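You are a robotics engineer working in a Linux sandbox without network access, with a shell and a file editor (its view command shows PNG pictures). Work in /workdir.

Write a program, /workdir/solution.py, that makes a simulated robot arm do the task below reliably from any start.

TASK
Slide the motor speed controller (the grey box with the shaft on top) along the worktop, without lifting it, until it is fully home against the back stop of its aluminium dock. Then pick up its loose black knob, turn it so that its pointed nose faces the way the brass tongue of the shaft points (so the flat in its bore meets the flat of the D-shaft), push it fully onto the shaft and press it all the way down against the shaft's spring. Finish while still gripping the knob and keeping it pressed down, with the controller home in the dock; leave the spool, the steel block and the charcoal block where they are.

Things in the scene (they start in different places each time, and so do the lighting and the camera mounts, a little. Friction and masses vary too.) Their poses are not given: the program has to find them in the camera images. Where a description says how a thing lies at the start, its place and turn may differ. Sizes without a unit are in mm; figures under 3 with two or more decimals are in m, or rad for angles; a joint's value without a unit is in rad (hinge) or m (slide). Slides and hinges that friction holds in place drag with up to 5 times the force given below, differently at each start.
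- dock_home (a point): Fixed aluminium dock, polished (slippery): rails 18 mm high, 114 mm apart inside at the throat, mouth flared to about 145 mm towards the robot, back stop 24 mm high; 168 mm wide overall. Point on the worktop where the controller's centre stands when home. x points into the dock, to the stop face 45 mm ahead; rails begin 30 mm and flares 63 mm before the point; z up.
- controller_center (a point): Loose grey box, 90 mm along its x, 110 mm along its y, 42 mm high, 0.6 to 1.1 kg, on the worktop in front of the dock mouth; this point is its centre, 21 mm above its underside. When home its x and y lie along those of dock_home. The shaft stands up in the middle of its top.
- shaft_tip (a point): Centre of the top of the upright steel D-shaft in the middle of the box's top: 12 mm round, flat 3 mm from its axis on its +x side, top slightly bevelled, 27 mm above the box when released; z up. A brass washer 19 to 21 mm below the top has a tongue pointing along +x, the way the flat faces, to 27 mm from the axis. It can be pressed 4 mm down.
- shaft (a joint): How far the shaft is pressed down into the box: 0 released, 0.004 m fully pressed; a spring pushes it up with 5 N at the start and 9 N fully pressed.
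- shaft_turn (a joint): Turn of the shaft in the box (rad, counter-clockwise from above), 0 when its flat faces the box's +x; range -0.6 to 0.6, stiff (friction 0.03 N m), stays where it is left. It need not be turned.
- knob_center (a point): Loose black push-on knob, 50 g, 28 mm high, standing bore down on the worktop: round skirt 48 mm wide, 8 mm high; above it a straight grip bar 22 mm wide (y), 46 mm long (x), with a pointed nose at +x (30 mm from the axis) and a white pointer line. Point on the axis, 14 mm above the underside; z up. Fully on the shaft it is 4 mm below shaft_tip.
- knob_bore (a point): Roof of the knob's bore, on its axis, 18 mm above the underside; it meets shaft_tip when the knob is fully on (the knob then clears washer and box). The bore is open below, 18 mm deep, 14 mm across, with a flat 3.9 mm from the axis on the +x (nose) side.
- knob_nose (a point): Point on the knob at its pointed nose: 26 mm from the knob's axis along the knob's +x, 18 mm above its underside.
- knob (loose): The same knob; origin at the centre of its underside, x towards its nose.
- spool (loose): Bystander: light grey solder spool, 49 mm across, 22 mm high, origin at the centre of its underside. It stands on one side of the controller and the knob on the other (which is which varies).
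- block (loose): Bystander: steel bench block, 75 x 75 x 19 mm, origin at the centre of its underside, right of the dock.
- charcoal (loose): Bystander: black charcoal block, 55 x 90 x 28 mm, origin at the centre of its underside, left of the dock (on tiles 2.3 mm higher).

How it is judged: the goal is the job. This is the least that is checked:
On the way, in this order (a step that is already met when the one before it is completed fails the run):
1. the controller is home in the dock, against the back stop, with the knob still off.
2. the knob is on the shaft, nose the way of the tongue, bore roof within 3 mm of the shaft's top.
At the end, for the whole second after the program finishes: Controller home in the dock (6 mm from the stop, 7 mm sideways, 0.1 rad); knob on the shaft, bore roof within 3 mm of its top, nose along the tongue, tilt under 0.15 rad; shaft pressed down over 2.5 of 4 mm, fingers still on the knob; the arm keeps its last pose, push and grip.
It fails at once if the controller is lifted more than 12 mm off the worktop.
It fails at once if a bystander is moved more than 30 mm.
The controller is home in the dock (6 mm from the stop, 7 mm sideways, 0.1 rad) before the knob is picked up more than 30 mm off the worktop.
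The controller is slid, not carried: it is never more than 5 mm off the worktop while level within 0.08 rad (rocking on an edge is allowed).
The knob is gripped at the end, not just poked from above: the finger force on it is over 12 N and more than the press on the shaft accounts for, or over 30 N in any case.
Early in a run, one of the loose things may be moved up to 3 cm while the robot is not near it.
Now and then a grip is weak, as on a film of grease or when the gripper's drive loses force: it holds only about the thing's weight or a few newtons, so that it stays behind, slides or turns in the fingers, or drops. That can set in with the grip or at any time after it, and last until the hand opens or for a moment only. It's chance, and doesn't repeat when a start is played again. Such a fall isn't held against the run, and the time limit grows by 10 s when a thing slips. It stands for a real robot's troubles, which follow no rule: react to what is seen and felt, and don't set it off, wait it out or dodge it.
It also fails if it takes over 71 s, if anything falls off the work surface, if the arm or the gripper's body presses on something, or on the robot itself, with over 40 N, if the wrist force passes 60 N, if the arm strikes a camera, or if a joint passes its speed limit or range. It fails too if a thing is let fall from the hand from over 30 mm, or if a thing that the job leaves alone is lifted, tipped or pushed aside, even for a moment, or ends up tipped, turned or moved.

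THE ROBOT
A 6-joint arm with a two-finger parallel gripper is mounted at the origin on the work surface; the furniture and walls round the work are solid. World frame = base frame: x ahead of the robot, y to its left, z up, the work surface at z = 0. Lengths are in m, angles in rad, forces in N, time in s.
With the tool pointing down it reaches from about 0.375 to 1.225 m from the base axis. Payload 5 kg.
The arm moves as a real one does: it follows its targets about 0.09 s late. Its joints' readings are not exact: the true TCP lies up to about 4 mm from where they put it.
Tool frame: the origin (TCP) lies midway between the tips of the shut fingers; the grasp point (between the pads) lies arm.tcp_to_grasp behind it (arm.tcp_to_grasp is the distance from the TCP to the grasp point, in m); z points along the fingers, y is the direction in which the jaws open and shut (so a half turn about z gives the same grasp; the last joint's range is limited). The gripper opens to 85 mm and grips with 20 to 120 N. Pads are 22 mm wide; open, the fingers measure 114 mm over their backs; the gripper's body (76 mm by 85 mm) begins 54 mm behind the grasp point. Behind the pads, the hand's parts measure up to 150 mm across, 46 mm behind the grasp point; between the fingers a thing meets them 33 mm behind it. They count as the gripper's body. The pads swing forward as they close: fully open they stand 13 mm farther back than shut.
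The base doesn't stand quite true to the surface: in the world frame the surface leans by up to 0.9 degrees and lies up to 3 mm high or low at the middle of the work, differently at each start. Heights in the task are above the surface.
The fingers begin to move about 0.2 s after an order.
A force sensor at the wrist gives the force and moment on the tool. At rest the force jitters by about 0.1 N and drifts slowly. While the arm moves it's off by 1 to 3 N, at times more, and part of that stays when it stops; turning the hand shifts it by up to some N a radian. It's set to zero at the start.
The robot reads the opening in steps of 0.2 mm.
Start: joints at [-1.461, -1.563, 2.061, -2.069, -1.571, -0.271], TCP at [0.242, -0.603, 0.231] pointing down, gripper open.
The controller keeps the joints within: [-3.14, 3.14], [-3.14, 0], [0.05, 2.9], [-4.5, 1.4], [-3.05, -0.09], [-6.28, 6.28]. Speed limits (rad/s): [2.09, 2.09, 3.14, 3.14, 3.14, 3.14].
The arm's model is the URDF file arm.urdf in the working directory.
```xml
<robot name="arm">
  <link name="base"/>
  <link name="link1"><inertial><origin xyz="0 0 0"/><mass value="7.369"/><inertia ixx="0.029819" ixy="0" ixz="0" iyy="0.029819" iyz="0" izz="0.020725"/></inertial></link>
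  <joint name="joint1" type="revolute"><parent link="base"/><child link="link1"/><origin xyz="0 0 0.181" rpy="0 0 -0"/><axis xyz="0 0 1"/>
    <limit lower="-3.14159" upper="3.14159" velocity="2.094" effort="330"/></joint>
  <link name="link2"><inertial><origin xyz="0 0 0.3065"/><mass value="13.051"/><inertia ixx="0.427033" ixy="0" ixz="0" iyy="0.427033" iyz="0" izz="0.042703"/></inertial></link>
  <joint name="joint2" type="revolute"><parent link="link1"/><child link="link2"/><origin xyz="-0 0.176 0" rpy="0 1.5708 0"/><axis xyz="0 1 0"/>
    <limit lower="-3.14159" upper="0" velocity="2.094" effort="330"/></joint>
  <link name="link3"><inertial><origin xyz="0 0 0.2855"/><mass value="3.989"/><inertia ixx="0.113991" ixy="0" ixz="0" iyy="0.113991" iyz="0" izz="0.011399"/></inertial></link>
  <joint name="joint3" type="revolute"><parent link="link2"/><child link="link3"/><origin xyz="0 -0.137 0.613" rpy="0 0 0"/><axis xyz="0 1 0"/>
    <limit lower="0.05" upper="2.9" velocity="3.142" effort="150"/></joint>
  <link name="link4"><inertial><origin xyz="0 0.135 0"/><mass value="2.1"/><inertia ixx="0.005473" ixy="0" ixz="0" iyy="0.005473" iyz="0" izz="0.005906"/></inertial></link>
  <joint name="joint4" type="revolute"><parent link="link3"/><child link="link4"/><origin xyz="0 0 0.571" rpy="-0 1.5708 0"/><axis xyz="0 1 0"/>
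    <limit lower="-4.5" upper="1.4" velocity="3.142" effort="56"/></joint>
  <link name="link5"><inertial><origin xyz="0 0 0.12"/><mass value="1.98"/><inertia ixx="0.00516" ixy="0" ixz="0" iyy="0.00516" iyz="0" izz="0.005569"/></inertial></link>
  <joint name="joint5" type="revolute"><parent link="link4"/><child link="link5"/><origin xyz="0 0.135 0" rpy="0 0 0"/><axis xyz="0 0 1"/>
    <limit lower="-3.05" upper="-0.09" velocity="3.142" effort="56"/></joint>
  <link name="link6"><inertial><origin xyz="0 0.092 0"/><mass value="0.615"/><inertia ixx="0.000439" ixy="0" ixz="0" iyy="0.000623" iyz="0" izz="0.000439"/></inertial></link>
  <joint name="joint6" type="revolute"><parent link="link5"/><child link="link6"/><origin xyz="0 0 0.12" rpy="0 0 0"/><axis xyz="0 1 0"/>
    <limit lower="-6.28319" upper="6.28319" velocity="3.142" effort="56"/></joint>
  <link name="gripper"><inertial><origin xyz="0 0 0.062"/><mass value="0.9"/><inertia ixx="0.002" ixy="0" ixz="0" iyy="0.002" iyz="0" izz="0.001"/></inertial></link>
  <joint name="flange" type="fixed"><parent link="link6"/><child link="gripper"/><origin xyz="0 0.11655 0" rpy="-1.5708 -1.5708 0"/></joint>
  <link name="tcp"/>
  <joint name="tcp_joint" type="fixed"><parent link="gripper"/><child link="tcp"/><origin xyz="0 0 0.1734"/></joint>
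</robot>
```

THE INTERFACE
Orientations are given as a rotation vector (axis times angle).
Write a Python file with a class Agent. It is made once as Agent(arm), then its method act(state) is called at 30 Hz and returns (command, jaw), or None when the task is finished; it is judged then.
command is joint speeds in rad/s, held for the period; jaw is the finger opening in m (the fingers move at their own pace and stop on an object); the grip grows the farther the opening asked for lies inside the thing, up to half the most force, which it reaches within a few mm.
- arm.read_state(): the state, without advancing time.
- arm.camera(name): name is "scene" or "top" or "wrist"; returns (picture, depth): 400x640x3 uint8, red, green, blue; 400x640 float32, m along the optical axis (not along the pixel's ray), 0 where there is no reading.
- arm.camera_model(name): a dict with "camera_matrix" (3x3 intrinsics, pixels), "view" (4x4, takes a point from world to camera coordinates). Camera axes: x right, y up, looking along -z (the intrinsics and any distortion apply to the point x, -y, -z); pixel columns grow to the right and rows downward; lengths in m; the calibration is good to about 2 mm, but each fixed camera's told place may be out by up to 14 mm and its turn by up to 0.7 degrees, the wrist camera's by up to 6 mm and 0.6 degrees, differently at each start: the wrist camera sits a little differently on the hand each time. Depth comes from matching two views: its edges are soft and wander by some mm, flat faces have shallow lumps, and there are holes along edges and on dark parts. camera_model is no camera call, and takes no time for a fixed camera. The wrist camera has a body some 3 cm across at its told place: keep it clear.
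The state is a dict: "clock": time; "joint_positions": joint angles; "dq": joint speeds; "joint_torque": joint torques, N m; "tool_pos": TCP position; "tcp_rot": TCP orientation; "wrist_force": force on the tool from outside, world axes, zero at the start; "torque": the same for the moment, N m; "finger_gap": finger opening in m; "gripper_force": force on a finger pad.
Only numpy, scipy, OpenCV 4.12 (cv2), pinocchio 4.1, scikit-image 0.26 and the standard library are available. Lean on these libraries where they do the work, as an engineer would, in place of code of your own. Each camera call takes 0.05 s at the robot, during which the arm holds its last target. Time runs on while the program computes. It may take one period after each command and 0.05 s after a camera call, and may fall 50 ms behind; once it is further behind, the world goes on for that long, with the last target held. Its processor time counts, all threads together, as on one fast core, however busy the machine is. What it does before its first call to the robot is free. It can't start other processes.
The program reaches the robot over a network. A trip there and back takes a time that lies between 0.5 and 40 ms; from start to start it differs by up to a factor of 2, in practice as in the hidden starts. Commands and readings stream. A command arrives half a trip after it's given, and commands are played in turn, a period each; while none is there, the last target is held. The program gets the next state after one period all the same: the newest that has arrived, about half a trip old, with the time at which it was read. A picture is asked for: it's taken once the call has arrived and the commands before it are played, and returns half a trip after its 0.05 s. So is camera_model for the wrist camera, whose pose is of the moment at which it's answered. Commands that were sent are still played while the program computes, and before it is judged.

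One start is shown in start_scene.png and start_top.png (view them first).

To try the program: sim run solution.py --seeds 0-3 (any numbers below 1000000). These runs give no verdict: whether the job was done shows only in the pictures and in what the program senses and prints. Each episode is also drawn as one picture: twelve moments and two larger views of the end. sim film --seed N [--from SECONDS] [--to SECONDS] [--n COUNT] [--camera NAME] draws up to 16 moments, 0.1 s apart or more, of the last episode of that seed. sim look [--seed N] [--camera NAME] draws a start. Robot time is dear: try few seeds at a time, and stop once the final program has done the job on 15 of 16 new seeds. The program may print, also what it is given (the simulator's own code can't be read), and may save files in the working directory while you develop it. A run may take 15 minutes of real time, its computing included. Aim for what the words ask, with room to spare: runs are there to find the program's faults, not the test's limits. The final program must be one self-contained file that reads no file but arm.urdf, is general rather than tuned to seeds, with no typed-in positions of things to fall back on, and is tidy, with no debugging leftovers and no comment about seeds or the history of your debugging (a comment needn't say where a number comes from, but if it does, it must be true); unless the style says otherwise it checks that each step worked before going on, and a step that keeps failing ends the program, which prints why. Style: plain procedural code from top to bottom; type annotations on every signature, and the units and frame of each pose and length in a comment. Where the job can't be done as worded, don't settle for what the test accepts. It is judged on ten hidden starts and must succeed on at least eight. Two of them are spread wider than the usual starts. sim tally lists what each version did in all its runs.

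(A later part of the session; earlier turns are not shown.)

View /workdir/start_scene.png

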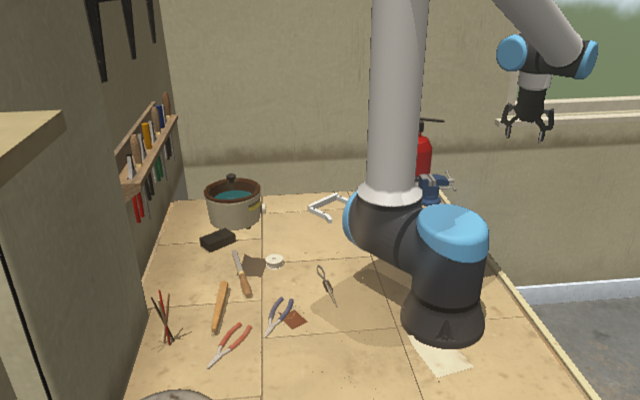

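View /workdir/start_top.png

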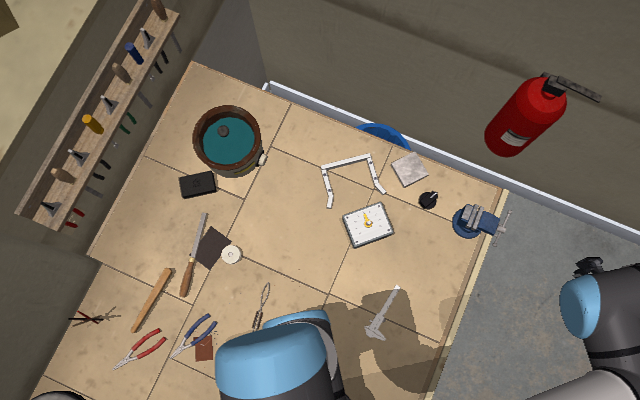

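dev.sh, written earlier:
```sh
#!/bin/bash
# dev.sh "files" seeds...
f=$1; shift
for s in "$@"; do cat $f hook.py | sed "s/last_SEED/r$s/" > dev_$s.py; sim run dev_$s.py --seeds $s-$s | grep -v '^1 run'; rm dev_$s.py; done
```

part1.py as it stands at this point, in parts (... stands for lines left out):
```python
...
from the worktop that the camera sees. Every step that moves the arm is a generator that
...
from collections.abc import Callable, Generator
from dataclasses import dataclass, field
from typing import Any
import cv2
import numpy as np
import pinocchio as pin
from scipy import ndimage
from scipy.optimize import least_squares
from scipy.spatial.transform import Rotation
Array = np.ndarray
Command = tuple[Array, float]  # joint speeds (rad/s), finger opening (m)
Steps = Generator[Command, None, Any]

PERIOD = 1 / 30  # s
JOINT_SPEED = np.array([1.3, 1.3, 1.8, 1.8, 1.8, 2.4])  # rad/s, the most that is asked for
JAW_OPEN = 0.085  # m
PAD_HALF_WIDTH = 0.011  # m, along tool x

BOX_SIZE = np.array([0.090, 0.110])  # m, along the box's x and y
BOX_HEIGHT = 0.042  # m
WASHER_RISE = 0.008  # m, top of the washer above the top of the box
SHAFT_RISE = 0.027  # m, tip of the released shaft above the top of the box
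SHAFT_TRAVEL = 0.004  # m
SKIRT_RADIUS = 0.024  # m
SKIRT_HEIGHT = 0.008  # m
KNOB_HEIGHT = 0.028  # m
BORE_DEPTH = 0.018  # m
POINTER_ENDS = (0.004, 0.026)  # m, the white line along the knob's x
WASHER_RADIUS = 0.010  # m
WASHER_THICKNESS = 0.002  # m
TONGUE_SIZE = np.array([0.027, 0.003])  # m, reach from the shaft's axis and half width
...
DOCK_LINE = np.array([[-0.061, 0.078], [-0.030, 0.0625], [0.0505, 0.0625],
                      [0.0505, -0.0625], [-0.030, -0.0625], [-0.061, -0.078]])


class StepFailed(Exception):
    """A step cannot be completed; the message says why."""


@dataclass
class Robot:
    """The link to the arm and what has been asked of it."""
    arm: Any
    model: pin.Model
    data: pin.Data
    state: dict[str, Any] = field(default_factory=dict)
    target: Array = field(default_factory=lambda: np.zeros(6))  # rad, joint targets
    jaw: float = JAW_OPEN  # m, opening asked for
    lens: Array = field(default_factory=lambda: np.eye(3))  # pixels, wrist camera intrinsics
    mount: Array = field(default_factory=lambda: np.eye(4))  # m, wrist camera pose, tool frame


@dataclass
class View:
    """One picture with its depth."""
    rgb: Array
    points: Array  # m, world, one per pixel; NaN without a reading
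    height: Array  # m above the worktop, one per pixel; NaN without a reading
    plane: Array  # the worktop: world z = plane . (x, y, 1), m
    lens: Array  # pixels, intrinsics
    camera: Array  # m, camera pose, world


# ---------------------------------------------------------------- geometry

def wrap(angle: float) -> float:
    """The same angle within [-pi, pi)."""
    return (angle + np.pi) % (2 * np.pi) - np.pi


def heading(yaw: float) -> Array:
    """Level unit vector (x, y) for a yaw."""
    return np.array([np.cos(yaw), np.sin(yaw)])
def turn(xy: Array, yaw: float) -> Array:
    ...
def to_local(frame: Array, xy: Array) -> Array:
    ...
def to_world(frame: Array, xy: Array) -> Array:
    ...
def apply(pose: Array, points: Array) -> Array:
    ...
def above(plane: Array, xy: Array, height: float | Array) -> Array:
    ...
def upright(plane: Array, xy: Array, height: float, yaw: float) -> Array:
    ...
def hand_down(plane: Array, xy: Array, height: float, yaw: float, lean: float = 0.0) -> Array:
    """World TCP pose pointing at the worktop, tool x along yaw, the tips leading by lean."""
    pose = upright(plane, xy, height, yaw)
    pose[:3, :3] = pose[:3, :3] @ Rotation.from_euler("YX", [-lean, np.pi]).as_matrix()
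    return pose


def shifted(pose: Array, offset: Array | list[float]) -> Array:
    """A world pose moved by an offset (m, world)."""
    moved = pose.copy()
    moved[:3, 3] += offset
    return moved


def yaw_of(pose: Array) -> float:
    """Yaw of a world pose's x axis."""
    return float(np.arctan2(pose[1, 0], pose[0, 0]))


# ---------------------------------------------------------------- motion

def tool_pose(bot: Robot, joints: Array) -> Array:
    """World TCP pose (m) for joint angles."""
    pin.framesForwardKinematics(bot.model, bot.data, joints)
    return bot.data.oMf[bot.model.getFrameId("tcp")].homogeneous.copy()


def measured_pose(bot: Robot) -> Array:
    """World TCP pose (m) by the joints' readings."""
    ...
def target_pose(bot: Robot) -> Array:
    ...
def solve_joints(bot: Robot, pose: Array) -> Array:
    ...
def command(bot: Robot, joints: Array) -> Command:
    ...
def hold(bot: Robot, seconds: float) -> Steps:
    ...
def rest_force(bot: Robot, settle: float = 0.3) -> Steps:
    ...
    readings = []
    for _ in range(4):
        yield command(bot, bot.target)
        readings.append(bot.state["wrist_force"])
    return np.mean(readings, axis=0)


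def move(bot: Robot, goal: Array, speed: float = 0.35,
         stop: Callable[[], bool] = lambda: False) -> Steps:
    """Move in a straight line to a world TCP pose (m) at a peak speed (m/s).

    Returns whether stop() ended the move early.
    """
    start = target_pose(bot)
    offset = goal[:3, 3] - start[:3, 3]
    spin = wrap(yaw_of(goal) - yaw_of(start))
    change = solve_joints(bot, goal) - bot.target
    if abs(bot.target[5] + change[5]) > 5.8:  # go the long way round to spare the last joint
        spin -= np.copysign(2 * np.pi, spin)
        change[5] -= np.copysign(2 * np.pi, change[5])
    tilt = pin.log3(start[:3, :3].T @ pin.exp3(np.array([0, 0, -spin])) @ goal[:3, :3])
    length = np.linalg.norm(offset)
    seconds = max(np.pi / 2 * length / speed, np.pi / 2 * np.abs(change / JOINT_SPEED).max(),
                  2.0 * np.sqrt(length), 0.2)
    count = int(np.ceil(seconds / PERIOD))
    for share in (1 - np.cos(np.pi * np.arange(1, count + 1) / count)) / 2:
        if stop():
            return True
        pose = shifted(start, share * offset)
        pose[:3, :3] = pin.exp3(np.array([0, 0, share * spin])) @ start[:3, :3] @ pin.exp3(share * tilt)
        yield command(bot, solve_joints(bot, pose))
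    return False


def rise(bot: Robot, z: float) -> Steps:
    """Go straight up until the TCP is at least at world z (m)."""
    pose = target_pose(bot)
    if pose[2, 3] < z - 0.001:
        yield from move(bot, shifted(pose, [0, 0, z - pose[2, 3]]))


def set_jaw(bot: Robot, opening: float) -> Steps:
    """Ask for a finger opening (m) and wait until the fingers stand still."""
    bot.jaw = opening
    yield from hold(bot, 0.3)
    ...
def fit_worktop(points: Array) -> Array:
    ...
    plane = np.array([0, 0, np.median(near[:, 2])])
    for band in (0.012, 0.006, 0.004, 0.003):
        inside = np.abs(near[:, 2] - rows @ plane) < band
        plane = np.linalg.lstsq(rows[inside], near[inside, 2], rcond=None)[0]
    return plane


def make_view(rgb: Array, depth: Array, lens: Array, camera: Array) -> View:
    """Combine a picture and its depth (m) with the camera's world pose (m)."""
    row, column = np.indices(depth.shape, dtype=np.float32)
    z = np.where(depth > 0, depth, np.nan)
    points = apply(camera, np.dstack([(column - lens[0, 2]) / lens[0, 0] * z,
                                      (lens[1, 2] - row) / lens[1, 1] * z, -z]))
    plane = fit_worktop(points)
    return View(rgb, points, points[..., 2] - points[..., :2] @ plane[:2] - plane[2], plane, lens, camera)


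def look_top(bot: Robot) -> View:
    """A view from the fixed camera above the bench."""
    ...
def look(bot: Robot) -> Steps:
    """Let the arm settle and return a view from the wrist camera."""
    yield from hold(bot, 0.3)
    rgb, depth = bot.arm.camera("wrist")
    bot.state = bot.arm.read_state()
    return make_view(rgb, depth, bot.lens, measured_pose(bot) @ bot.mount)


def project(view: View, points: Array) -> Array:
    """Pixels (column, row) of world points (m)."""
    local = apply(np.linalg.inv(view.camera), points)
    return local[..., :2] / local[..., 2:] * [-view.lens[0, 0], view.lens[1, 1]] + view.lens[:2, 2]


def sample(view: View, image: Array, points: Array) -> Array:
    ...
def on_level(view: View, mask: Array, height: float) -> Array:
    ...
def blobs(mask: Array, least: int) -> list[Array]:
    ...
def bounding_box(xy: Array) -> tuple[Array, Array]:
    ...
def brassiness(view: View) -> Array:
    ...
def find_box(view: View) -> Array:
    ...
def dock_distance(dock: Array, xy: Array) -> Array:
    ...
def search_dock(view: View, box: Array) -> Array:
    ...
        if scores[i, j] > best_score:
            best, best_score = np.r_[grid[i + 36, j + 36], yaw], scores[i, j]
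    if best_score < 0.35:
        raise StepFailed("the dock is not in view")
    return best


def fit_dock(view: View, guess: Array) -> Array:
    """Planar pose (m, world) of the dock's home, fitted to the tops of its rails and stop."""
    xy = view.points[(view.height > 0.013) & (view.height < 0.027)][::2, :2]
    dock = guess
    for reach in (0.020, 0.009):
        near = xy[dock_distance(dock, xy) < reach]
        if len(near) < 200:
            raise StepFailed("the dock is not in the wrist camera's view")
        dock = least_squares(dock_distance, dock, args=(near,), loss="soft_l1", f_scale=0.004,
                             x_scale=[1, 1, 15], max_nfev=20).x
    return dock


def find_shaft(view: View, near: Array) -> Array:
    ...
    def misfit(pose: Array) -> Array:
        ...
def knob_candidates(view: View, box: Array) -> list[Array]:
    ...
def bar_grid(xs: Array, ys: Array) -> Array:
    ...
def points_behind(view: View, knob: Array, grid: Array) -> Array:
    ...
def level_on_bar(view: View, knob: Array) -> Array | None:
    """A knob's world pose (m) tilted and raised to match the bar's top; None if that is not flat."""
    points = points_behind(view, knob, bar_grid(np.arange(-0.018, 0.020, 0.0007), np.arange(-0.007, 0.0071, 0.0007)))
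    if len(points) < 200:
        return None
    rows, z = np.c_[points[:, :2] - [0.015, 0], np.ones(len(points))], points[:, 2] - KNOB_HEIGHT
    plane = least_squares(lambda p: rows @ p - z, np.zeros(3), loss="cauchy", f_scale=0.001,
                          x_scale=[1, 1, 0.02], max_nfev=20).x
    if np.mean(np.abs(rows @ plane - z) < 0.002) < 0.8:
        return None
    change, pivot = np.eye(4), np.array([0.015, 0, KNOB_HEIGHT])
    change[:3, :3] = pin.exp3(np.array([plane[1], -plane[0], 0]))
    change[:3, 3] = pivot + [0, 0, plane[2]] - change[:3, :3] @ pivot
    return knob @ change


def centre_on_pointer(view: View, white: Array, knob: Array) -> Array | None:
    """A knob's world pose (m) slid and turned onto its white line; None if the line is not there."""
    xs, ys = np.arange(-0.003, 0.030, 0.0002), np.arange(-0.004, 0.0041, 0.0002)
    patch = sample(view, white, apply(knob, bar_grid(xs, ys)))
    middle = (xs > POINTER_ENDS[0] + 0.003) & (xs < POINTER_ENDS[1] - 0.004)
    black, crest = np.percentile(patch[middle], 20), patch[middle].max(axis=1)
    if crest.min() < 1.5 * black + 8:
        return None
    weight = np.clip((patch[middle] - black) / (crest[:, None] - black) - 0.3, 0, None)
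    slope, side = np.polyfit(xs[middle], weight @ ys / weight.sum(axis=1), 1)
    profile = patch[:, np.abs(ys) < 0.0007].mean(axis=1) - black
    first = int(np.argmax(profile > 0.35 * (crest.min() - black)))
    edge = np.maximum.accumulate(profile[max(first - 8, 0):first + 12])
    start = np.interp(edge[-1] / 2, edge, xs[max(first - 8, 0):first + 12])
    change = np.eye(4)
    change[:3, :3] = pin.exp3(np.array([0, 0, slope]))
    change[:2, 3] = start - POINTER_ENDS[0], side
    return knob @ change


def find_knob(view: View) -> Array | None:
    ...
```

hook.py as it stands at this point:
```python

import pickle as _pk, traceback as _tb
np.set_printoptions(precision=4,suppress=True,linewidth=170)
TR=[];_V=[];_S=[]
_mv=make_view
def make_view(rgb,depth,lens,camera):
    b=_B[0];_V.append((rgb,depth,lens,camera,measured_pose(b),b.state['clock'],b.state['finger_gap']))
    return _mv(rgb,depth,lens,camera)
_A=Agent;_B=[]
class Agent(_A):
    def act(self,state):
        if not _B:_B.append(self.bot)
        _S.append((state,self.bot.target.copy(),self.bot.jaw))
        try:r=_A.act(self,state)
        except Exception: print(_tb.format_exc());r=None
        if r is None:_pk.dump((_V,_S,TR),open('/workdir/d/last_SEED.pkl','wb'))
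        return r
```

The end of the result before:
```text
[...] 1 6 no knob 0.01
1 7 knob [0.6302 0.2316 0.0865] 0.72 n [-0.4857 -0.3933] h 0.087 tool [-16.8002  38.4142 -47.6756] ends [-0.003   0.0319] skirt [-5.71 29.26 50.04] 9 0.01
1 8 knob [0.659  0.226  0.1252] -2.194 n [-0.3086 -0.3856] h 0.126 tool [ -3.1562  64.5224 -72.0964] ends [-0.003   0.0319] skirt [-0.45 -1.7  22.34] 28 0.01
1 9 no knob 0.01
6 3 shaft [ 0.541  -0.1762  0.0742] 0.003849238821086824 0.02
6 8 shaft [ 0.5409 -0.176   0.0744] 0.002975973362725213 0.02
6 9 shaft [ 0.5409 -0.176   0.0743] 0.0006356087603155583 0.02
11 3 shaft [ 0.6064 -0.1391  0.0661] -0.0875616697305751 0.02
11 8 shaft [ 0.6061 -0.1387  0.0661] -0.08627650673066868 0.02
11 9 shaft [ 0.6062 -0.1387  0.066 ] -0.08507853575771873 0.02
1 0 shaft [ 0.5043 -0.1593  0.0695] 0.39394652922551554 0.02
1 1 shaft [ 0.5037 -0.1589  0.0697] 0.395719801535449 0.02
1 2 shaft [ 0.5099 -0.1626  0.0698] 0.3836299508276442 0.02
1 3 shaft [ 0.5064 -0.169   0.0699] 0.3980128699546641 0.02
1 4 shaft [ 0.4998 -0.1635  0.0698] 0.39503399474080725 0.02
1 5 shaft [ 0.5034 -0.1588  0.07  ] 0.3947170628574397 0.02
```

```bash
cd /workdir; cat > a4.py <<'E'
from part1 import *
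import pickle
np.set_printoptions(precision=1,suppress=True,linewidth=150)
V,S,TR=pickle.load(open('d/r6.pkl','rb'))
for i in (2,5,7):
    v=make_view(*V[i][:4]);P=apply(np.linalg.inv(V[i][4]),v.points.reshape(-1,3))*1e3;P=P[(P[:,2]<-20)&(P[:,0]>-5)]
    print('gap',V[i][6]);print([(z,round(-np.percentile(P[abs(P[:,2]-z)<4,1],.7)),round(np.percentile(P[abs(P[:,2]-z)<4,0],99))) for z in range(-28,-100,-8) if (abs(P[:,2]-z)<4).sum()>10])
for s in (9,14,12,0):
    im,dep,m=pickle.load(open(f'd/top{s}.pk','rb'))
    v=make_view(im,dep,m['camera_matrix'],np.linalg.inv(m['view']));b=find_box(v);k=knob_candidates(v,b)[0]
    print(s,[(h,round(1e3*np.sort(np.linalg.norm(v.points[v.height>h/1e3][:,:2]-k,axis=1))[3])) for h in (35,45,55,65,75,85)])
E
python3 a4.py
```

```text
gap 0.084937
[(-28, 57, 12), (-36, 58, 12), (-44, 58, 12), (-52, 69, 12), (-60, 78, 14), (-68, 73, 14), (-76, 73, 18), (-84, 72, 18), (-92, 69, 18)]
gap 0.045059
[(-28, 36, 98), (-36, 40, 12), (-44, 55, 12), (-52, 55, 14), (-60, 55, 14), (-68, 58, 17), (-76, 59, 18), (-84, 61, 18), (-92, 61, 18)]
gap 0.020724
[(-28, 23, 26), (-36, 39, 12), (-44, 44, 14), (-52, 46, 14), (-60, 47, 13), (-68, 52, 17), (-76, 55, 18), (-84, 58, 18), (-92, 59, 18)]
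9 [(35, 70), (45, 70), (55, 71), (65, 71), (75, 72), (85, 73)]
14 [(35, 68), (45, 68), (55, 71), (65, 73), (75, 77), (85, 80)]
12 [(35, 78), (45, 78), (55, 78), (65, 78), (75, 78), (85, 78)]
0 [(35, 89), (45, 89), (55, 89), (65, 89), (75, 89), (85, 90)]
```

```bash
cd /workdir; cat > edit1.py <<'E'
s=open('part1.py').read()
def rep(a,b):
    global s
    assert s.count(a)==1,a
    s=s.replace(a,b)
rep('''PAD_HALF_WIDTH = 0.011  # m, along tool x
''','''JAW_PUSH = 0.050  # m, two fingertips this far apart steer the box
JAW_STRADDLE = 0.034  # m, clears the knob's grip bar and still lands on its skirt
PAD_HALF_WIDTH = 0.011  # m, along tool x
# The hand at JAW_STRADDLE: distance behind the TCP, half size along tool x, along tool y; m.
HAND_OUTLINE = np.array([[0.025, 0.014, 0.030], [0.044, 0.015, 0.050], [0.068, 0.019, 0.055],
                         [0.073, 0.042, 0.057], [0.090, 0.042, 0.061]])
PRESS_FORCE = 18.0  # N, twice what the shaft's spring takes
''')
rep('''WASHER_RISE = 0.008  # m, top of the washer above the top of the box
SHAFT_RISE = 0.027  # m, tip of the released shaft above the top of the box
''','''WASHER_RISE = 0.0075  # m, top of the washer above the box's face plate
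SHAFT_RISE = 0.0265  # m, tip of the released shaft above the box's face plate
''')
rep('''

@dataclass
class Robot:''','''

class KnobSlipped(Exception):
    """The knob is not, or no longer, firmly in the fingers; the message says how it showed."""


@dataclass
class Robot:''')
rep('''

# ---------------------------------------------------------------- geometry
''','''

@dataclass
class Bench:
    """What has been found out about the workplace."""
    plane: Array  # the worktop: world z = plane . (x, y, 1), m
    dock: Array  # planar pose of the dock's home; m, world
    clutter: Array  # m, world x, y and height of the tall things standing about
    knob_places: list[Array]  # m, world xy where the knob may be, likeliest first
    shaft: Array = field(default_factory=lambda: np.eye(4))  # m, world pose of the released tip


# ---------------------------------------------------------------- geometry
''')
rep('''def shifted(''','''def hand_on(knob: Array, height: float) -> Array:
    """World TCP pose on a knob's axis, a height (m) over its underside, tool x along its nose."""
    pose = knob @ np.diag([1.0, -1.0, -1.0, 1.0])
    pose[:3, 3] += height * knob[:3, 2]
    return pose


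def shifted(''')
rep('''

# ---------------------------------------------------------------- motion
''','''

def tilt_between(first: Array, second: Array) -> float:
    """Angle between the z axes of two poses given in the same frame."""
    return float(np.arccos(np.clip(first[:3, 2] @ second[:3, 2], -1, 1)))


# ---------------------------------------------------------------- motion
''')
rep('''def rise(bot''','''def creep(bot: Robot, offset: Array, speed: float, limit: float, zero: Array) -> Steps:
    """Move by an offset (m, world) at a speed (m/s) until a force of limit (N) opposes the move.

    zero is the wrist force (N, world) without contact. Returns whether the force ended the move.
    """
    start, length = target_pose(bot), np.linalg.norm(offset)
    for share in np.linspace(0, 1, int(np.ceil(length / speed / PERIOD)) + 1)[1:]:
        if (zero - bot.state["wrist_force"]) @ offset / length > limit:
            return True
        yield command(bot, solve_joints(bot, shifted(start, share * offset)))
    return False


def rise(bot''')
rep('''def rise(bot: Robot, z: float) -> Steps:
    """Go straight up until the TCP is at least at world z (m)."""
    pose = target_pose(bot)
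    if pose[2, 3] < z - 0.001:
        yield from move(bot, shifted(pose, [0, 0, z - pose[2, 3]]))
''','''def travel(bot: Robot, bench: Bench, goal: Array, hang: float = 0.0,
           stop: Callable[[], bool] = lambda: False) -> Steps:
    """Go up, across and down to a world TCP pose (m), over the shaft and any clutter on the way.

    hang is how far (m) a load reaches below the TCP. Returns whether stop() ended the trip early.
    """
    start = target_pose(bot)
    way = goal[:2, 3] - start[:2, 3]
    offsets = bench.clutter[:, :2] - start[:2, 3]
    along = np.clip(offsets @ way / max(way @ way, 1e-9), 0, 1)
    passed = bench.clutter[np.linalg.norm(offsets - along[:, None] * way, axis=1) < 0.065, 2]
    height = passed.max(initial=BOX_HEIGHT + SHAFT_RISE) + 0.012 + hang
    safe = above(bench.plane, goal[:2, 3], height)[2]
    for pose in (shifted(start, [0, 0, max(0.0, safe - start[2, 3])]),
                 shifted(goal, [0, 0, max(0.0, safe - goal[2, 3])]), goal):
        if np.abs(pose - target_pose(bot)).max() > 1e-4 and (yield from move(bot, pose, stop=stop)):
            return True
    return False
''')
rep("speed: float = 0.35,","speed: float = 0.5,")
rep('''def make_view(rgb: Array, depth: Array, lens: Array, camera: Array) -> View:
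    """Combine a picture and its depth (m) with the camera's world pose (m)."""
    row, column = np.indices(depth.shape, dtype=np.float32)
    z = np.where(depth > 0, depth, np.nan)
    points = apply(camera, np.dstack([(column - lens[0, 2]) / lens[0, 0] * z,
                                      (lens[1, 2] - row) / lens[1, 1] * z, -z]))
''','''def unproject(depth: Array, lens: Array) -> Array:
    """One point (m, camera frame) per pixel of a depth picture (m); NaN without a reading."""
    row, column = np.indices(depth.shape, dtype=np.float32)
    z = np.where(depth > 0, depth, np.nan)
    return np.dstack([(column - lens[0, 2]) / lens[0, 0] * z, (lens[1, 2] - row) / lens[1, 1] * z, -z])


def make_view(rgb: Array, depth: Array, lens: Array, camera: Array) -> View:
    """Combine a picture and its depth (m) with the camera's world pose (m)."""
    points = apply(camera, unproject(depth, lens))
''')
rep('''def project(''','''def observe(bot: Robot, read: Callable[[View], Any]) -> Steps:
    """Return what read() makes of a wrist view, taking up to three pictures for it."""
    for _ in range(2):
        try:
            return read((yield from look(bot)))
        except StepFailed as trouble:
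            print(f"Looking again: {trouble}.")
    return read((yield from look(bot)))


def project(''')
rep('''def fit_dock(view: View, guess: Array) -> Array:
    """Planar pose (m, world) of the dock's home, fitted to the tops of its rails and stop."""
    xy = view.points[(view.height > 0.013) & (view.height < 0.027)][::2, :2]
''','''def fit_dock(view: View, guess: Array, box: Array) -> Array:
    """Planar pose (m, world) of the dock's home, fitted to the tops of its rails and stop."""
    xy = view.points[(view.height > 0.013) & (view.height < 0.027)][::2, :2]
    xy = xy[(np.abs(to_local(box, xy)) > BOX_SIZE / 2 + 0.005).any(axis=1)]
''')
rep('''    if crest.min() < 1.5 * black + 8:
        return None
''','''    flanks = np.median(patch[middle][:, [0, -1]], axis=0)
    if crest.min() < 1.5 * black + 8 or flanks.max() > 0.6 * np.median(crest):
        return None
''')
rep('''    first = int(np.argmax(profile > 0.35 * (crest.min() - black)))
''','''    first = int(np.argmax(profile > 0.35 * (crest.min() - black)))
    if abs(xs[first] - POINTER_ENDS[0]) > 0.005:
        return None
''')
rep("np.arange(-0.007, 0.0071, 0.0007)))","np.arange(-0.007, 0.0071, 0.0007)))")
rep('''    points = points_behind(view, knob, bar_grid(np.arange(-0.018, 0.020, 0.0007), np.arange(-0.007, 0.0071, 0.0007)))
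    if len(points) < 200:
''','''    grid = bar_grid(np.linspace(-0.018, 0.020, 55), np.linspace(-0.007, 0.007, 21))
    points = points_behind(view, knob, grid)
    if len(points) < 300:
''')
open('part1.py','w').write(s)
E
python3 edit1.py; python3 a3.py | grep -E "^1 .*knob|no knob" | cut -c1-80
cat > part2.py <<'E'


# ---------------------------------------------------------------- getting to know the bench

def calibrate_wrist_camera(bot: Robot) -> None:
    """Correct the camera's told place on the hand by where it sees the open finger pads."""
    model = bot.arm.camera_model("wrist")
    bot.lens = model["camera_matrix"]
    bot.mount = np.linalg.inv(model["view"] @ measured_pose(bot))
    x, y, z = apply(bot.mount, unproject(bot.arm.camera("wrist")[1], bot.lens)).reshape(-1, 3).T  # m, tool frame
    pads = (np.abs(x) < 0.025) & (np.abs(y) < 0.060) & (z > -0.044) & (z < -0.024)
    left, right = y[pads & (y < 0)], y[pads & (y > 0)]
    if min(len(left), len(right)) < 30:
        raise StepFailed("the wrist camera does not see the fingers")
    bot.mount[0, 3] -= np.percentile(x[pads], 90) - PAD_HALF_WIDTH
    bot.mount[1, 3] -= (np.percentile(left, 85) + np.percentile(right, 15)) / 2


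def read_top_camera(bot: Robot) -> tuple[Bench, Array]:
    """A rough idea of the bench and the box's planar pose (m, world), in up to three pictures."""
    reason = ""
    for _ in range(3):
        try:
            view = look_top(bot)
            box = find_box(view)
            dock = search_dock(view, box)
        except StepFailed as trouble:
            reason = str(trouble)
            continue
        height = ndimage.minimum_filter(np.nan_to_num(view.height), 2)
        tall = (height > 0.036) & (height < 0.20) & (np.linalg.norm(view.points[..., :2] - box[:2], axis=2) > 0.085)
        clutter = np.c_[view.points[tall][:, :2], view.height[tall]]
        bench = Bench(view.plane, dock, clutter, knob_candidates(view, box))
        if bench.knob_places:
            return bench, box
        reason = "the knob is not in view"
    raise StepFailed(reason)


def read_box(view: View) -> tuple[Array, Array]:
    """The box's planar pose and the world pose of its shaft's tip (m)."""
    box = find_box(view)
    shaft = find_shaft(view, box[:2])
    return np.r_[shaft[:2, 3], box[2]], shaft


def survey(bot: Robot) -> Steps:
    """Find things from above, then from close by. Returns the bench and the box's planar pose."""
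    calibrate_wrist_camera(bot)
    bench, box = read_top_camera(bot)
    middle = (box[:2] + bench.dock[:2]) / 2 + 0.015 * heading(bench.dock[2])  # m, world
    yield from travel(bot, bench, hand_down(bench.plane, middle, 0.18, bench.dock[2]))

    def read(view: View) -> tuple[Array, Array, Array]:
        """The worktop's plane and the planar poses (m, world) of the box and the dock."""
        near_box = find_box(view)
        return view.plane, near_box, fit_dock(view, bench.dock, near_box)

    bench.plane, box, dock = yield from observe(bot, read)
    top_error = dock[:2] - bench.dock[:2]  # m, world
    bench.dock = dock
    bench.clutter[:, :2] += top_error
    bench.knob_places = [xy + top_error for xy in bench.knob_places]
    return bench, box


# ---------------------------------------------------------------- docking the controller

def slide_by_shaft(bot: Robot, bench: Bench, box: Array, goal: Array) -> Steps:
    """Pinch the shaft and slide the box from its planar pose to goal xy (m, world)."""
    bot.jaw = JAW_STRADDLE
    grip = hand_down(bench.plane, box[:2], BOX_HEIGHT + WASHER_RISE + 0.006, box[2])
    yield from travel(bot, bench, shifted(grip, [0, 0, 0.012]))
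    zero = yield from rest_force(bot)
    if (yield from creep(bot, np.array([0, 0, -0.012]), 0.012, 4.0, zero)):
        yield from move(bot, shifted(target_pose(bot), [0, 0, 0.004]))
    yield from set_jaw(bot, 0.008)
    way = above(bench.plane, goal, 0) - above(bench.plane, box[:2], 0)  # m, world
    yield from creep(bot, way, 0.016, 15.0, zero)
    yield from set_jaw(bot, JAW_STRADDLE)


def push_box(bot: Robot, bench: Bench, box: Array) -> Steps:
    """Push the box from its planar pose (m, world) along the dock's axis until it is stopped."""
    x0, y0 = to_local(bench.dock, box[:2])  # m, dock frame
    skew = wrap(box[2] - bench.dock[2])
    lined_up = max(-0.085, x0 + 0.020)  # m, dock x from which the box runs straight

    def pusher(x: float) -> Array:
        """World TCP pose (m) that touches the box's back when its centre is at dock x (m)."""
        share = np.clip((lined_up - x) / (lined_up - x0), 0, 1)
        course = np.r_[to_world(bench.dock, [x, share * y0]), bench.dock[2] + share * skew]
        behind = to_world(course, [-BOX_SIZE[0] / 2 - PAD_HALF_WIDTH, 0])
        return hand_down(bench.plane, behind, 0.016, course[2], lean=0.05)

    bot.jaw = JAW_PUSH
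    x = x0 - 0.012
    yield from travel(bot, bench, pusher(x))
    zero = yield from rest_force(bot)
    while x < 0.010 and (zero - bot.state["wrist_force"])[:2] @ heading(bench.dock[2]) < 13.0:
        # The arm is stiff: go slowly wherever the box may meet a flare, the throat or the stop.
        x += PERIOD * (0.005 if x > -0.006 else 0.016 if -0.116 < x < -0.062 else 0.035)
        yield command(bot, solve_joints(bot, pusher(x)))
    yield from move(bot, pusher(x - 0.008))


def dock_box(bot: Robot, bench: Bench, box: Array) -> Steps:
    """Get the box from its planar pose (m, world) home against the stop, and see that it is."""
    for _ in range(4):
        x, y = to_local(bench.dock, box[:2])  # m, dock frame
        skew = wrap(box[2] - bench.dock[2])
        misses_mouth = max(abs(y), abs(y + skew * BOX_SIZE[0] / 2)) > 0.014 or (x > -0.12 and abs(skew) > 0.2)
        if misses_mouth:
            yield from slide_by_shaft(bot, bench, box, to_world(bench.dock, [min(x, -0.13), 0]))
        else:
            yield from push_box(bot, bench, box)
        bot.jaw = JAW_PUSH
        here = to_local(bench.dock, target_pose(bot)[:2, 3])  # m, dock frame
        spot = to_world(bench.dock, [here[0] - (0.03 if misses_mouth else -0.02), here[1]])
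        yield from travel(bot, bench, hand_down(bench.plane, spot, 0.12, bench.dock[2]))
        box, bench.shaft = yield from observe(bot, read_box)
        x, y = to_local(bench.dock, box[:2])
        if x > -0.003 and abs(y) < 0.005 and abs(wrap(box[2] - bench.dock[2])) < 0.07:
            return
    raise StepFailed("the controller does not go home in the dock")


# ---------------------------------------------------------------- picking up the knob

def locate_knob(bot: Robot, bench: Bench) -> Steps:
    """Look over the places where the knob may be and return its world pose (m)."""
    bot.jaw = JAW_OPEN
    for height in (0.11, 0.17):
        for xy in bench.knob_places[:3]:
            yaw = bench.dock[2] if height < 0.15 else bench.dock[2] + 1.0
            yield from travel(bot, bench, hand_down(bench.plane, xy - 0.035 * heading(yaw), height, yaw))
            for _ in range(2):
                view = yield from look(bot)
                knob = find_knob(view)
                if knob is not None:
                    return knob
    raise StepFailed("no upright knob is in view")


def crowding(bench: Bench, knob: Array) -> Array:
    """World xy (m) of the clutter that the hand would brush in gripping a knob at a world pose."""
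    local = np.abs(to_local(np.r_[knob[:2, 3], yaw_of(knob)], bench.clutter[:, :2]))
    behind = bench.clutter[:, 2] - SKIRT_HEIGHT - knob[2, 3] + above(bench.plane, knob[:2, 3], 0)[2]  # m
    reach = np.c_[np.interp(behind, *HAND_OUTLINE[:, [0, 1]].T), np.interp(behind, *HAND_OUTLINE[:, [0, 2]].T)]
    return bench.clutter[(local < reach + 0.005).all(axis=1) & (behind > 0), :2]


def draw_knob_clear(bot: Robot, bench: Bench, knob: Array, obstacle: Array) -> Steps:
    """Hold a knob (world pose) end to end, the hand's thin way, and slide it off an obstacle (xy, m, world)."""
    yaw = yaw_of(knob)
    middle = knob[:2, 3] + 0.0035 * heading(yaw)  # m, world; halfway between the tail and the nose
    away = (middle - obstacle) / np.linalg.norm(middle - obstacle)
    bot.jaw = 0.066
    grip = hand_down(bench.plane, middle, 0.014, np.pi / 2 * np.sign(wrap(yaw_of(target_pose(bot)) - yaw)) + yaw)
    yield from travel(bot, bench, shifted(grip, [0, 0, 0.030]))
    zero = yield from rest_force(bot)
    if not (yield from creep(bot, np.array([0, 0, -0.030]), 0.012, 4.0, zero)):
        yield from set_jaw(bot, 0.049)
        yield from creep(bot, np.r_[0.03 * away, 0.001], 0.02, 8.0, (yield from rest_force(bot, 0)))
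        yield from set_jaw(bot, 0.066)
    bench.knob_places = [target_pose(bot)[:2, 3]]


def aim_at_knob(bot: Robot, bench: Bench) -> Steps:
    """Bring the parted fingers just over the knob and return its world pose (m) as seen from there."""
    knob = yield from locate_knob(bot, bench)
    obstacle = crowding(bench, knob)
    if len(obstacle):
        yield from draw_knob_clear(bot, bench, knob, obstacle.mean(axis=0))
        knob = yield from locate_knob(bot, bench)
    bot.jaw = JAW_STRADDLE
    yield from travel(bot, bench, hand_on(squared(knob, bench.plane), 0.045))
    view = yield from look(bot)
    closer = find_knob(view)
    return squared(knob if closer is None else closer, view.plane)


def squared(knob: Array, plane: Array) -> Array:
    """A knob's world pose (m), set square to the worktop unless it clearly leans."""
    square = upright(plane, knob[:2, 3], 0, yaw_of(knob))
    return with_rotation(knob, square[:3, :3]) if tilt_between(knob, square) < 0.08 else knob


def with_rotation(knob: Array, rotation: Array) -> Array:
    """A knob's pose (m) given another rotation about the start of its white line, which is best known."""
    pivot = np.array([POINTER_ENDS[0], 0, KNOB_HEIGHT])  # m, knob frame
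    pose = np.eye(4)
    pose[:3, :3] = rotation
    pose[:3, 3] = apply(knob, pivot) - rotation @ pivot
    return pose


def hand_is_empty(bot: Robot) -> bool:
    """Whether the fingers have shut farther than the knob's grip bar allows."""
    return bot.state["finger_gap"] < 0.016


def grip_is_firm(bot: Robot) -> bool:
    """Whether the pads lie flat on the grip bar and press on it with full force."""
    return 0.018 < bot.state["finger_gap"] < 0.024 and bot.state["gripper_force"] > 40.0


def grip_knob(bot: Robot, knob: Array) -> Steps:
    """Feel for the skirt of the knob at a world pose (m) and grip the bar just above it."""
    yield from move(bot, hand_on(knob, SKIRT_HEIGHT + 0.007), 0.08)
    zero = yield from rest_force(bot, 0.2)
    yield from creep(bot, -0.016 * knob[:3, 2], 0.007, 3.0, zero)
    yield from move(bot, shifted(target_pose(bot), 0.0022 * knob[:3, 2]))
    yield from set_jaw(bot, 0.0)
    if not grip_is_firm(bot):
        raise KnobSlipped("the fingers did not close firmly on it")


def knob_in_hand(bot: Robot, view: View) -> Array:
    """Pose (m, tool frame) of the held knob, which must still sit straight between the pads."""
    knob = find_knob(view)
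    if knob is None or hand_is_empty(bot):
        raise KnobSlipped("it is not to be seen in the fingers")
    held, straight = np.linalg.inv(measured_pose(bot)) @ knob, np.diag([1.0, -1.0, -1.0, 1.0])
    if tilt_between(held, straight) > 0.06 or abs(held[0, 3]) > 0.010 or held[2, 3] > 0.020:
        raise KnobSlipped("it has shifted in the fingers")
    return with_rotation(held, Rotation.from_euler("ZX", [yaw_of(held), np.pi]).as_matrix())


# ---------------------------------------------------------------- fitting the knob

def hand_for(shaft: Array, held: Array, depth: float) -> Array:
    """World TCP pose with the held knob (m, tool frame) a depth (m) down over the shaft's tip (world)."""
    return shifted(shaft, -depth * shaft[:3, 2]) @ np.linalg.inv(held)


def depth_on_shaft(shaft: Array, knob: Array) -> float:
    """How far (m) the knob's underside is below the released tip; both are world poses."""
    return float((shaft[:3, 3] - knob[:3, 3]) @ shaft[:3, 2])


def is_on_shaft(shaft: Array, knob: Array) -> bool:
    """Whether the shaft (world pose of its tip, m) is inside the bore of the knob (world pose)."""
    return np.linalg.norm(knob[:2, 3] - shaft[:2, 3]) < 0.008 and depth_on_shaft(shaft, knob) > 0.008


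def carry(bot: Robot, bench: Bench, goal: Array) -> Steps:
    """Travel to a world TCP pose (m) with the knob, stopping at once if it leaves the fingers."""
    if (yield from travel(bot, bench, goal, hang=0.012, stop=lambda: hand_is_empty(bot))):
        raise KnobSlipped("it slid out of the fingers")


def lift_knob(bot: Robot, knob: Array) -> Steps:
    """Raise the gripped knob a little from its world pose (m) and see that it comes along straight."""
    yield from move(bot, shifted(target_pose(bot), 0.012 * knob[:3, 2]))
    knob_in_hand(bot, (yield from look(bot)))


def line_up(bot: Robot, bench: Bench, nudge: Array) -> Steps:
    """Hold the knob just over the shaft, off by a nudge (m, world). Returns its pose in the tool frame.

    Knob and shaft are measured close together in one picture, so the errors of camera and arm cancel.
    """
    yaw = yaw_of(bench.shaft)
    short = bench.shaft[:2, 3] - 0.040 * heading(yaw)  # m, world; the knob leaves the washer in view
    yield from carry(bot, bench, hand_down(bench.plane, short, BOX_HEIGHT + SHAFT_RISE + 0.024, yaw))
    held, bench.shaft = yield from observe(
        bot, lambda view: (knob_in_hand(bot, view), find_shaft(view, bench.shaft[:2, 3])))
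    yield from move(bot, shifted(hand_for(bench.shaft, held, -0.005), nudge))
    held = knob_in_hand(bot, (yield from look(bot)))
    yield from move(bot, shifted(hand_for(bench.shaft, held, -0.004), nudge))
    return held


def press(bot: Robot, bench: Bench, held: Array, zero: Array) -> Steps:
    """Push the held knob (m, tool frame) down the shaft until it bears hard; zero is the free force (N, world).

    Returns whether it went over the shaft, in which case the arm is left pressing with PRESS_FORCE.
    """
    axis, pose, steady = bench.shaft[:3, 2], target_pose(bot), 0
    bearing = False
    for _ in range(round(9.0 / PERIOD)):
        force = (bot.state["wrist_force"] - zero) @ axis  # N
        depth = depth_on_shaft(bench.shaft, measured_pose(bot) @ held)  # m
        if hand_is_empty(bot) or depth > BORE_DEPTH + SHAFT_TRAVEL + 0.014:
            raise KnobSlipped("it gave way while being pushed on")
        if force > 12.0 and depth < BORE_DEPTH:
            return False
        bearing = force > (10.0 if bearing else 12.0)
        steady = steady + 1 if abs(force - PRESS_FORCE) < 3.0 else 0
        if steady == 5:
            return True
        speed = 0.00007 * (PRESS_FORCE - force) if bearing else 0.0025 if force > 3.0 else 0.010  # m/s
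        pose = shifted(pose, -speed * PERIOD * axis)
        yield command(bot, solve_joints(bot, pose))
    raise KnobSlipped("it does not take a steady push")


def put_on(bot: Robot, bench: Bench) -> Steps:
    """Get the held knob onto the shaft and press it. Returns the free wrist force (N, world)."""
    for nudge in ([0, 0], [0, 0], [0.0012, 0], [-0.0012, 0], [0, 0.0012], [0, -0.0012]):  # m, shaft frame
        held = yield from line_up(bot, bench, bench.shaft[:3, :2] @ nudge)
        zero = yield from rest_force(bot, 0.2)
        if (yield from press(bot, bench, held, zero)):
            return zero
        print("The bore missed the shaft; lining up again.")
    raise StepFailed("the knob does not go onto the shaft")


def check_result(bot: Robot, bench: Bench, zero: Array) -> Steps:
    """See and feel that the knob is fully on, pressed and gripped; zero is the free force (N, world)."""
    knob = find_knob((yield from look(bot)))
    if knob is None or not is_on_shaft(bench.shaft, knob):
        raise KnobSlipped("it is not on the shaft")
    if depth_on_shaft(bench.shaft, knob) < BORE_DEPTH + SHAFT_TRAVEL - 0.0015:
        raise KnobSlipped("it is not all the way down")
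    if tilt_between(knob, bench.shaft) > 0.10 or abs(wrap(yaw_of(knob) - yaw_of(bench.shaft))) > 0.2:
        raise KnobSlipped("it sits askew")
    if to_local(bench.dock, knob[:2, 3])[0] < -0.005:
        raise StepFailed("the controller has come off the stop")
    yield from hold(bot, 0.1)
    if not grip_is_firm(bot) or (bot.state["wrist_force"] - zero) @ bench.shaft[:3, 2] < 12.0:
        raise KnobSlipped("the grip or the push has slackened")


def let_go(bot: Robot, bench: Bench, origin: Array) -> Steps:
    """Free the hand after a slip; a knob still carried goes back down to origin (world TCP pose, m)."""
    pose = target_pose(bot)
    seated = is_on_shaft(bench.shaft, shifted(pose, [0, 0, -SKIRT_HEIGHT]))
    if seated:
        yield from move(bot, shifted(pose, [0, 0, SHAFT_TRAVEL]))
    elif not hand_is_empty(bot) and np.linalg.norm(pose[:3, 3] - origin[:3, 3]) > 0.002:
        if np.linalg.norm(pose[:2, 3] - origin[:2, 3]) > 0.010:
            yield from travel(bot, bench, shifted(origin, [0, 0, 0.022]), hang=0.025, stop=lambda: hand_is_empty(bot))
        if not hand_is_empty(bot):
            zero = yield from rest_force(bot, 0.2)
            yield from creep(bot, origin[:3, 3] - target_pose(bot)[:3, 3], 0.009, 3.0, zero)
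    yield from set_jaw(bot, JAW_STRADDLE + 0.006)
    here = target_pose(bot)
    yield from move(bot, shifted(here, -0.025 * here[:3, 2]))
    bench.knob_places = [here[:2, 3], origin[:2, 3], bench.shaft[:2, 3]]


def fit_knob(bot: Robot, bench: Bench) -> Steps:
    """Pick the knob up, put it on the shaft and press it, taking a fresh grip after each slip."""
    for _ in range(5):
        knob = yield from aim_at_knob(bot, bench)
        origin = hand_on(knob, SKIRT_HEIGHT)  # m, world TCP pose
        try:
            yield from grip_knob(bot, knob)
            origin = target_pose(bot)
            if is_on_shaft(bench.shaft, knob):
                held = knob_in_hand(bot, (yield from look(bot)))
                zero = yield from rest_force(bot, 0)
                yield from press(bot, bench, held, zero)
            else:
                yield from lift_knob(bot, knob)
                zero = yield from put_on(bot, bench)
            yield from check_result(bot, bench, zero)
            return
        except KnobSlipped as trouble:
            print(f"Taking a fresh grip on the knob: {trouble}.")
            yield from let_go(bot, bench, origin)
    raise StepFailed("the knob keeps slipping")


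# ---------------------------------------------------------------- the job

def do_job(bot: Robot) -> Steps:
    """The whole job, step by step."""
    bot.target = np.array(bot.state["joint_positions"])
    try:
        bench, box = yield from survey(bot)
        yield from dock_box(bot, bench, box)
        yield from fit_knob(bot, bench)
        print("Done: the controller is home and its knob is on, gripped and pressed down.")
    except StepFailed as trouble:
        print(f"Giving up: {trouble}.")


class Agent:
    """Plays the job one control period at a time."""

    def __init__(self, arm: Any) -> None:
        """Load the arm's model."""
        model = pin.buildModelFromUrdf("arm.urdf")
        self.bot = Robot(arm, model, model.createData())
        self.steps = do_job(self.bot)

    def act(self, state: dict[str, Any]) -> Command | None:
        """The next command, or None when the job is over."""
        self.bot.state = state
        return next(self.steps, None)
E
cat > trace.py <<'E'

import inspect as _in
def _wrap(name,show=None):
    f=globals()[name]
    def g(*a,**k):
        r=yield from f(*a,**k)
        print(f"  {a[0].state['clock']:.1f} {name}",show(r,*a) if show else '');return r
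    globals()[name]=g
_wrap('survey',lambda r,b:(to_local(r[0].dock,r[1][:2])*1e3,round(r[1][2]-r[0].dock[2],2)))
_wrap('slide_by_shaft');_wrap('draw_knob_clear');_wrap('let_go')
_wrap('dock_box',lambda r,b,be,*a:(to_local(be.dock,be.shaft[:2,3])*1e3,round(yaw_of(be.shaft)-be.dock[2],2)))
_wrap('aim_at_knob',lambda r,*a:(r[:3,3],round(yaw_of(r),2),r[:2,2]))
_wrap('line_up',lambda r,*a:(r[:3,3]*1e3,round(yaw_of(r),3)))
_wrap('press',lambda r,b,be,h,z:(r,round(1e3*depth_on_shaft(be.shaft,measured_pose(b)@h),1),(b.state['wrist_force']-z).round(1),round(b.state['gripper_force'])))
def _fin(r,b,be,z):
    k=find_knob(_mv(*_V[-1][:4]));return ('depth',round(1e3*depth_on_shaft(be.shaft,k),1),'tilt',round(tilt_between(k,be.shaft),3),'yaw',round(float(wrap(yaw_of(k)-yaw_of(be.shaft))),3),'dock',(1e3*to_local(be.dock,k[:2,3])).round(1),'F',round(float((b.state['wrist_force']-z)[2]),1),round(b.state['gripper_force']))
_wrap('check_result',_fin)
E
sed -i 's/^import pickle as _pk.*/&\nnp.set_printoptions(legacy="1.25")/' hook.py
python3 - <<'E'
s=open('/workdir/hook.py').read()
s=s.replace("if r is None:_pk","if r is None or len(_S)%150==0:_pk")
open('/workdir/hook.py','w').write(s)
E
./dev.sh "part1.py part2.py trace.py" 0 9 20
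```

```text
6 3 no knob 0.01
1 0 knob [0.4686 0.0858 0.0006] 2.068 n [0.0305 0.0126] h -0.002 tool [ -79.4828
1 1 knob [0.4918 0.0768 0.0003] 2.068 n [0.007  0.0069] h -0.0023 tool [  -7.009
1 2 no knob 0.01
1 3 no knob 0.01
1 4 no knob 0.01
1 5 knob [0.4914 0.0771 0.0006] 2.069 n [ 0.0172 -0.0027] h -0.0022 tool [  22.8
1 6 no knob 0.01
1 7 no knob 0.02
1 8 no knob 0.01
1 9 no knob 0.01
seed 0: ran (30.52 s, 0.18 s of it while the program computed)
  peaks (forces smoothed over 0.04 s; joint_speed as a share of its limit): {'wrist_N': 19.66, 'joint_speed': 0.74}
  printed:
      4.0 survey (array([-131.1132,    7.7881]), 0.04)
      14.2 dock_box (array([-1.7905, -0.1846]), -0.11)
      17.6 aim_at_knob (array([ 0.4809, -0.3388, -0.0001]), -1.81, array([-0.0108, -0.0043]))
      24.4 line_up (array([-0.1593, -0.0719,  7.6246]), -0.004)
      28.8 press (True, 22.5, array([-9.9, -0.3, 16.3]), 61)
      29.2 check_result ('depth', 22.4, 'tilt', 0.013, 'yaw', 0.0, 'dock', array([-1.6,  0.3]), 'F', 15.2, 61)
    Done: the controller is home and its knob is on, gripped and pressed down.
seed 0 drawn, picture: /workdir/pics/film_30_0.png
seed 9: ran (32.17 s, 0.19 s of it while the program computed)
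  peaks (forces smoothed over 0.04 s; joint_speed as a share of its limit): {'wrist_N': 17.46, 'joint_speed': 0.76}
  printed:
      3.8 survey (array([-133.8453,    9.1126]), 0.09)
      13.8 dock_box (array([-2.0501,  1.4484]), 0.41)
      18.3 aim_at_knob (array([ 0.541 , -0.3565,  0.0002]), 2.9, array([0.0144, 0.004 ]))
      25.7 line_up (array([0.681 , 0.1445, 7.4948]), 0.0)
      30.3 press (True, 22.8, array([-3.8,  1.4, 15.4]), 62)
      30.9 check_result ('depth', 22.8, 'tilt', 0.005, 'yaw', 0.001, 'dock', array([-2.2,  1.4]), 'F', 15.6, 62)
    Done: the controller is home and its knob is on, gripped and pressed down.
seed 9 drawn, picture: /workdir/pics/film_31_9.png
seed 20: ran (40.9 s, 0.2 s of it while the program computed)
  peaks (forces smoothed over 0.04 s; joint_speed as a share of its limit): {'wrist_N': 21.14, 'joint_speed': 0.74}
  printed:
      3.9 survey (array([-139.7069,   -8.271 ]), 0.1)
      14.6 dock_box (array([-1.1603,  0.8761]), 0.12)
      24.0 draw_knob_clear 
      27.8 aim_at_knob (array([ 0.4109, -0.3408,  0.003 ]), -2.51, array([-0.0172,  0.0099]))
      34.8 line_up (array([0.1066, 0.0718, 7.1168]), -0.002)
      39.1 press (True, 22.2, array([-6.8,  1.5, 16.6]), 61)
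      39.6 check_result ('depth', 22.2, 'tilt', 0.005, 'yaw', 0.002, 'dock', array([-0.7,  0.6]), 'F', 16.2, 61)
    Done: the controller is home and its knob is on, gripped and pressed down.
seed 20 drawn, picture: /workdir/pics/film_32_20.png
```

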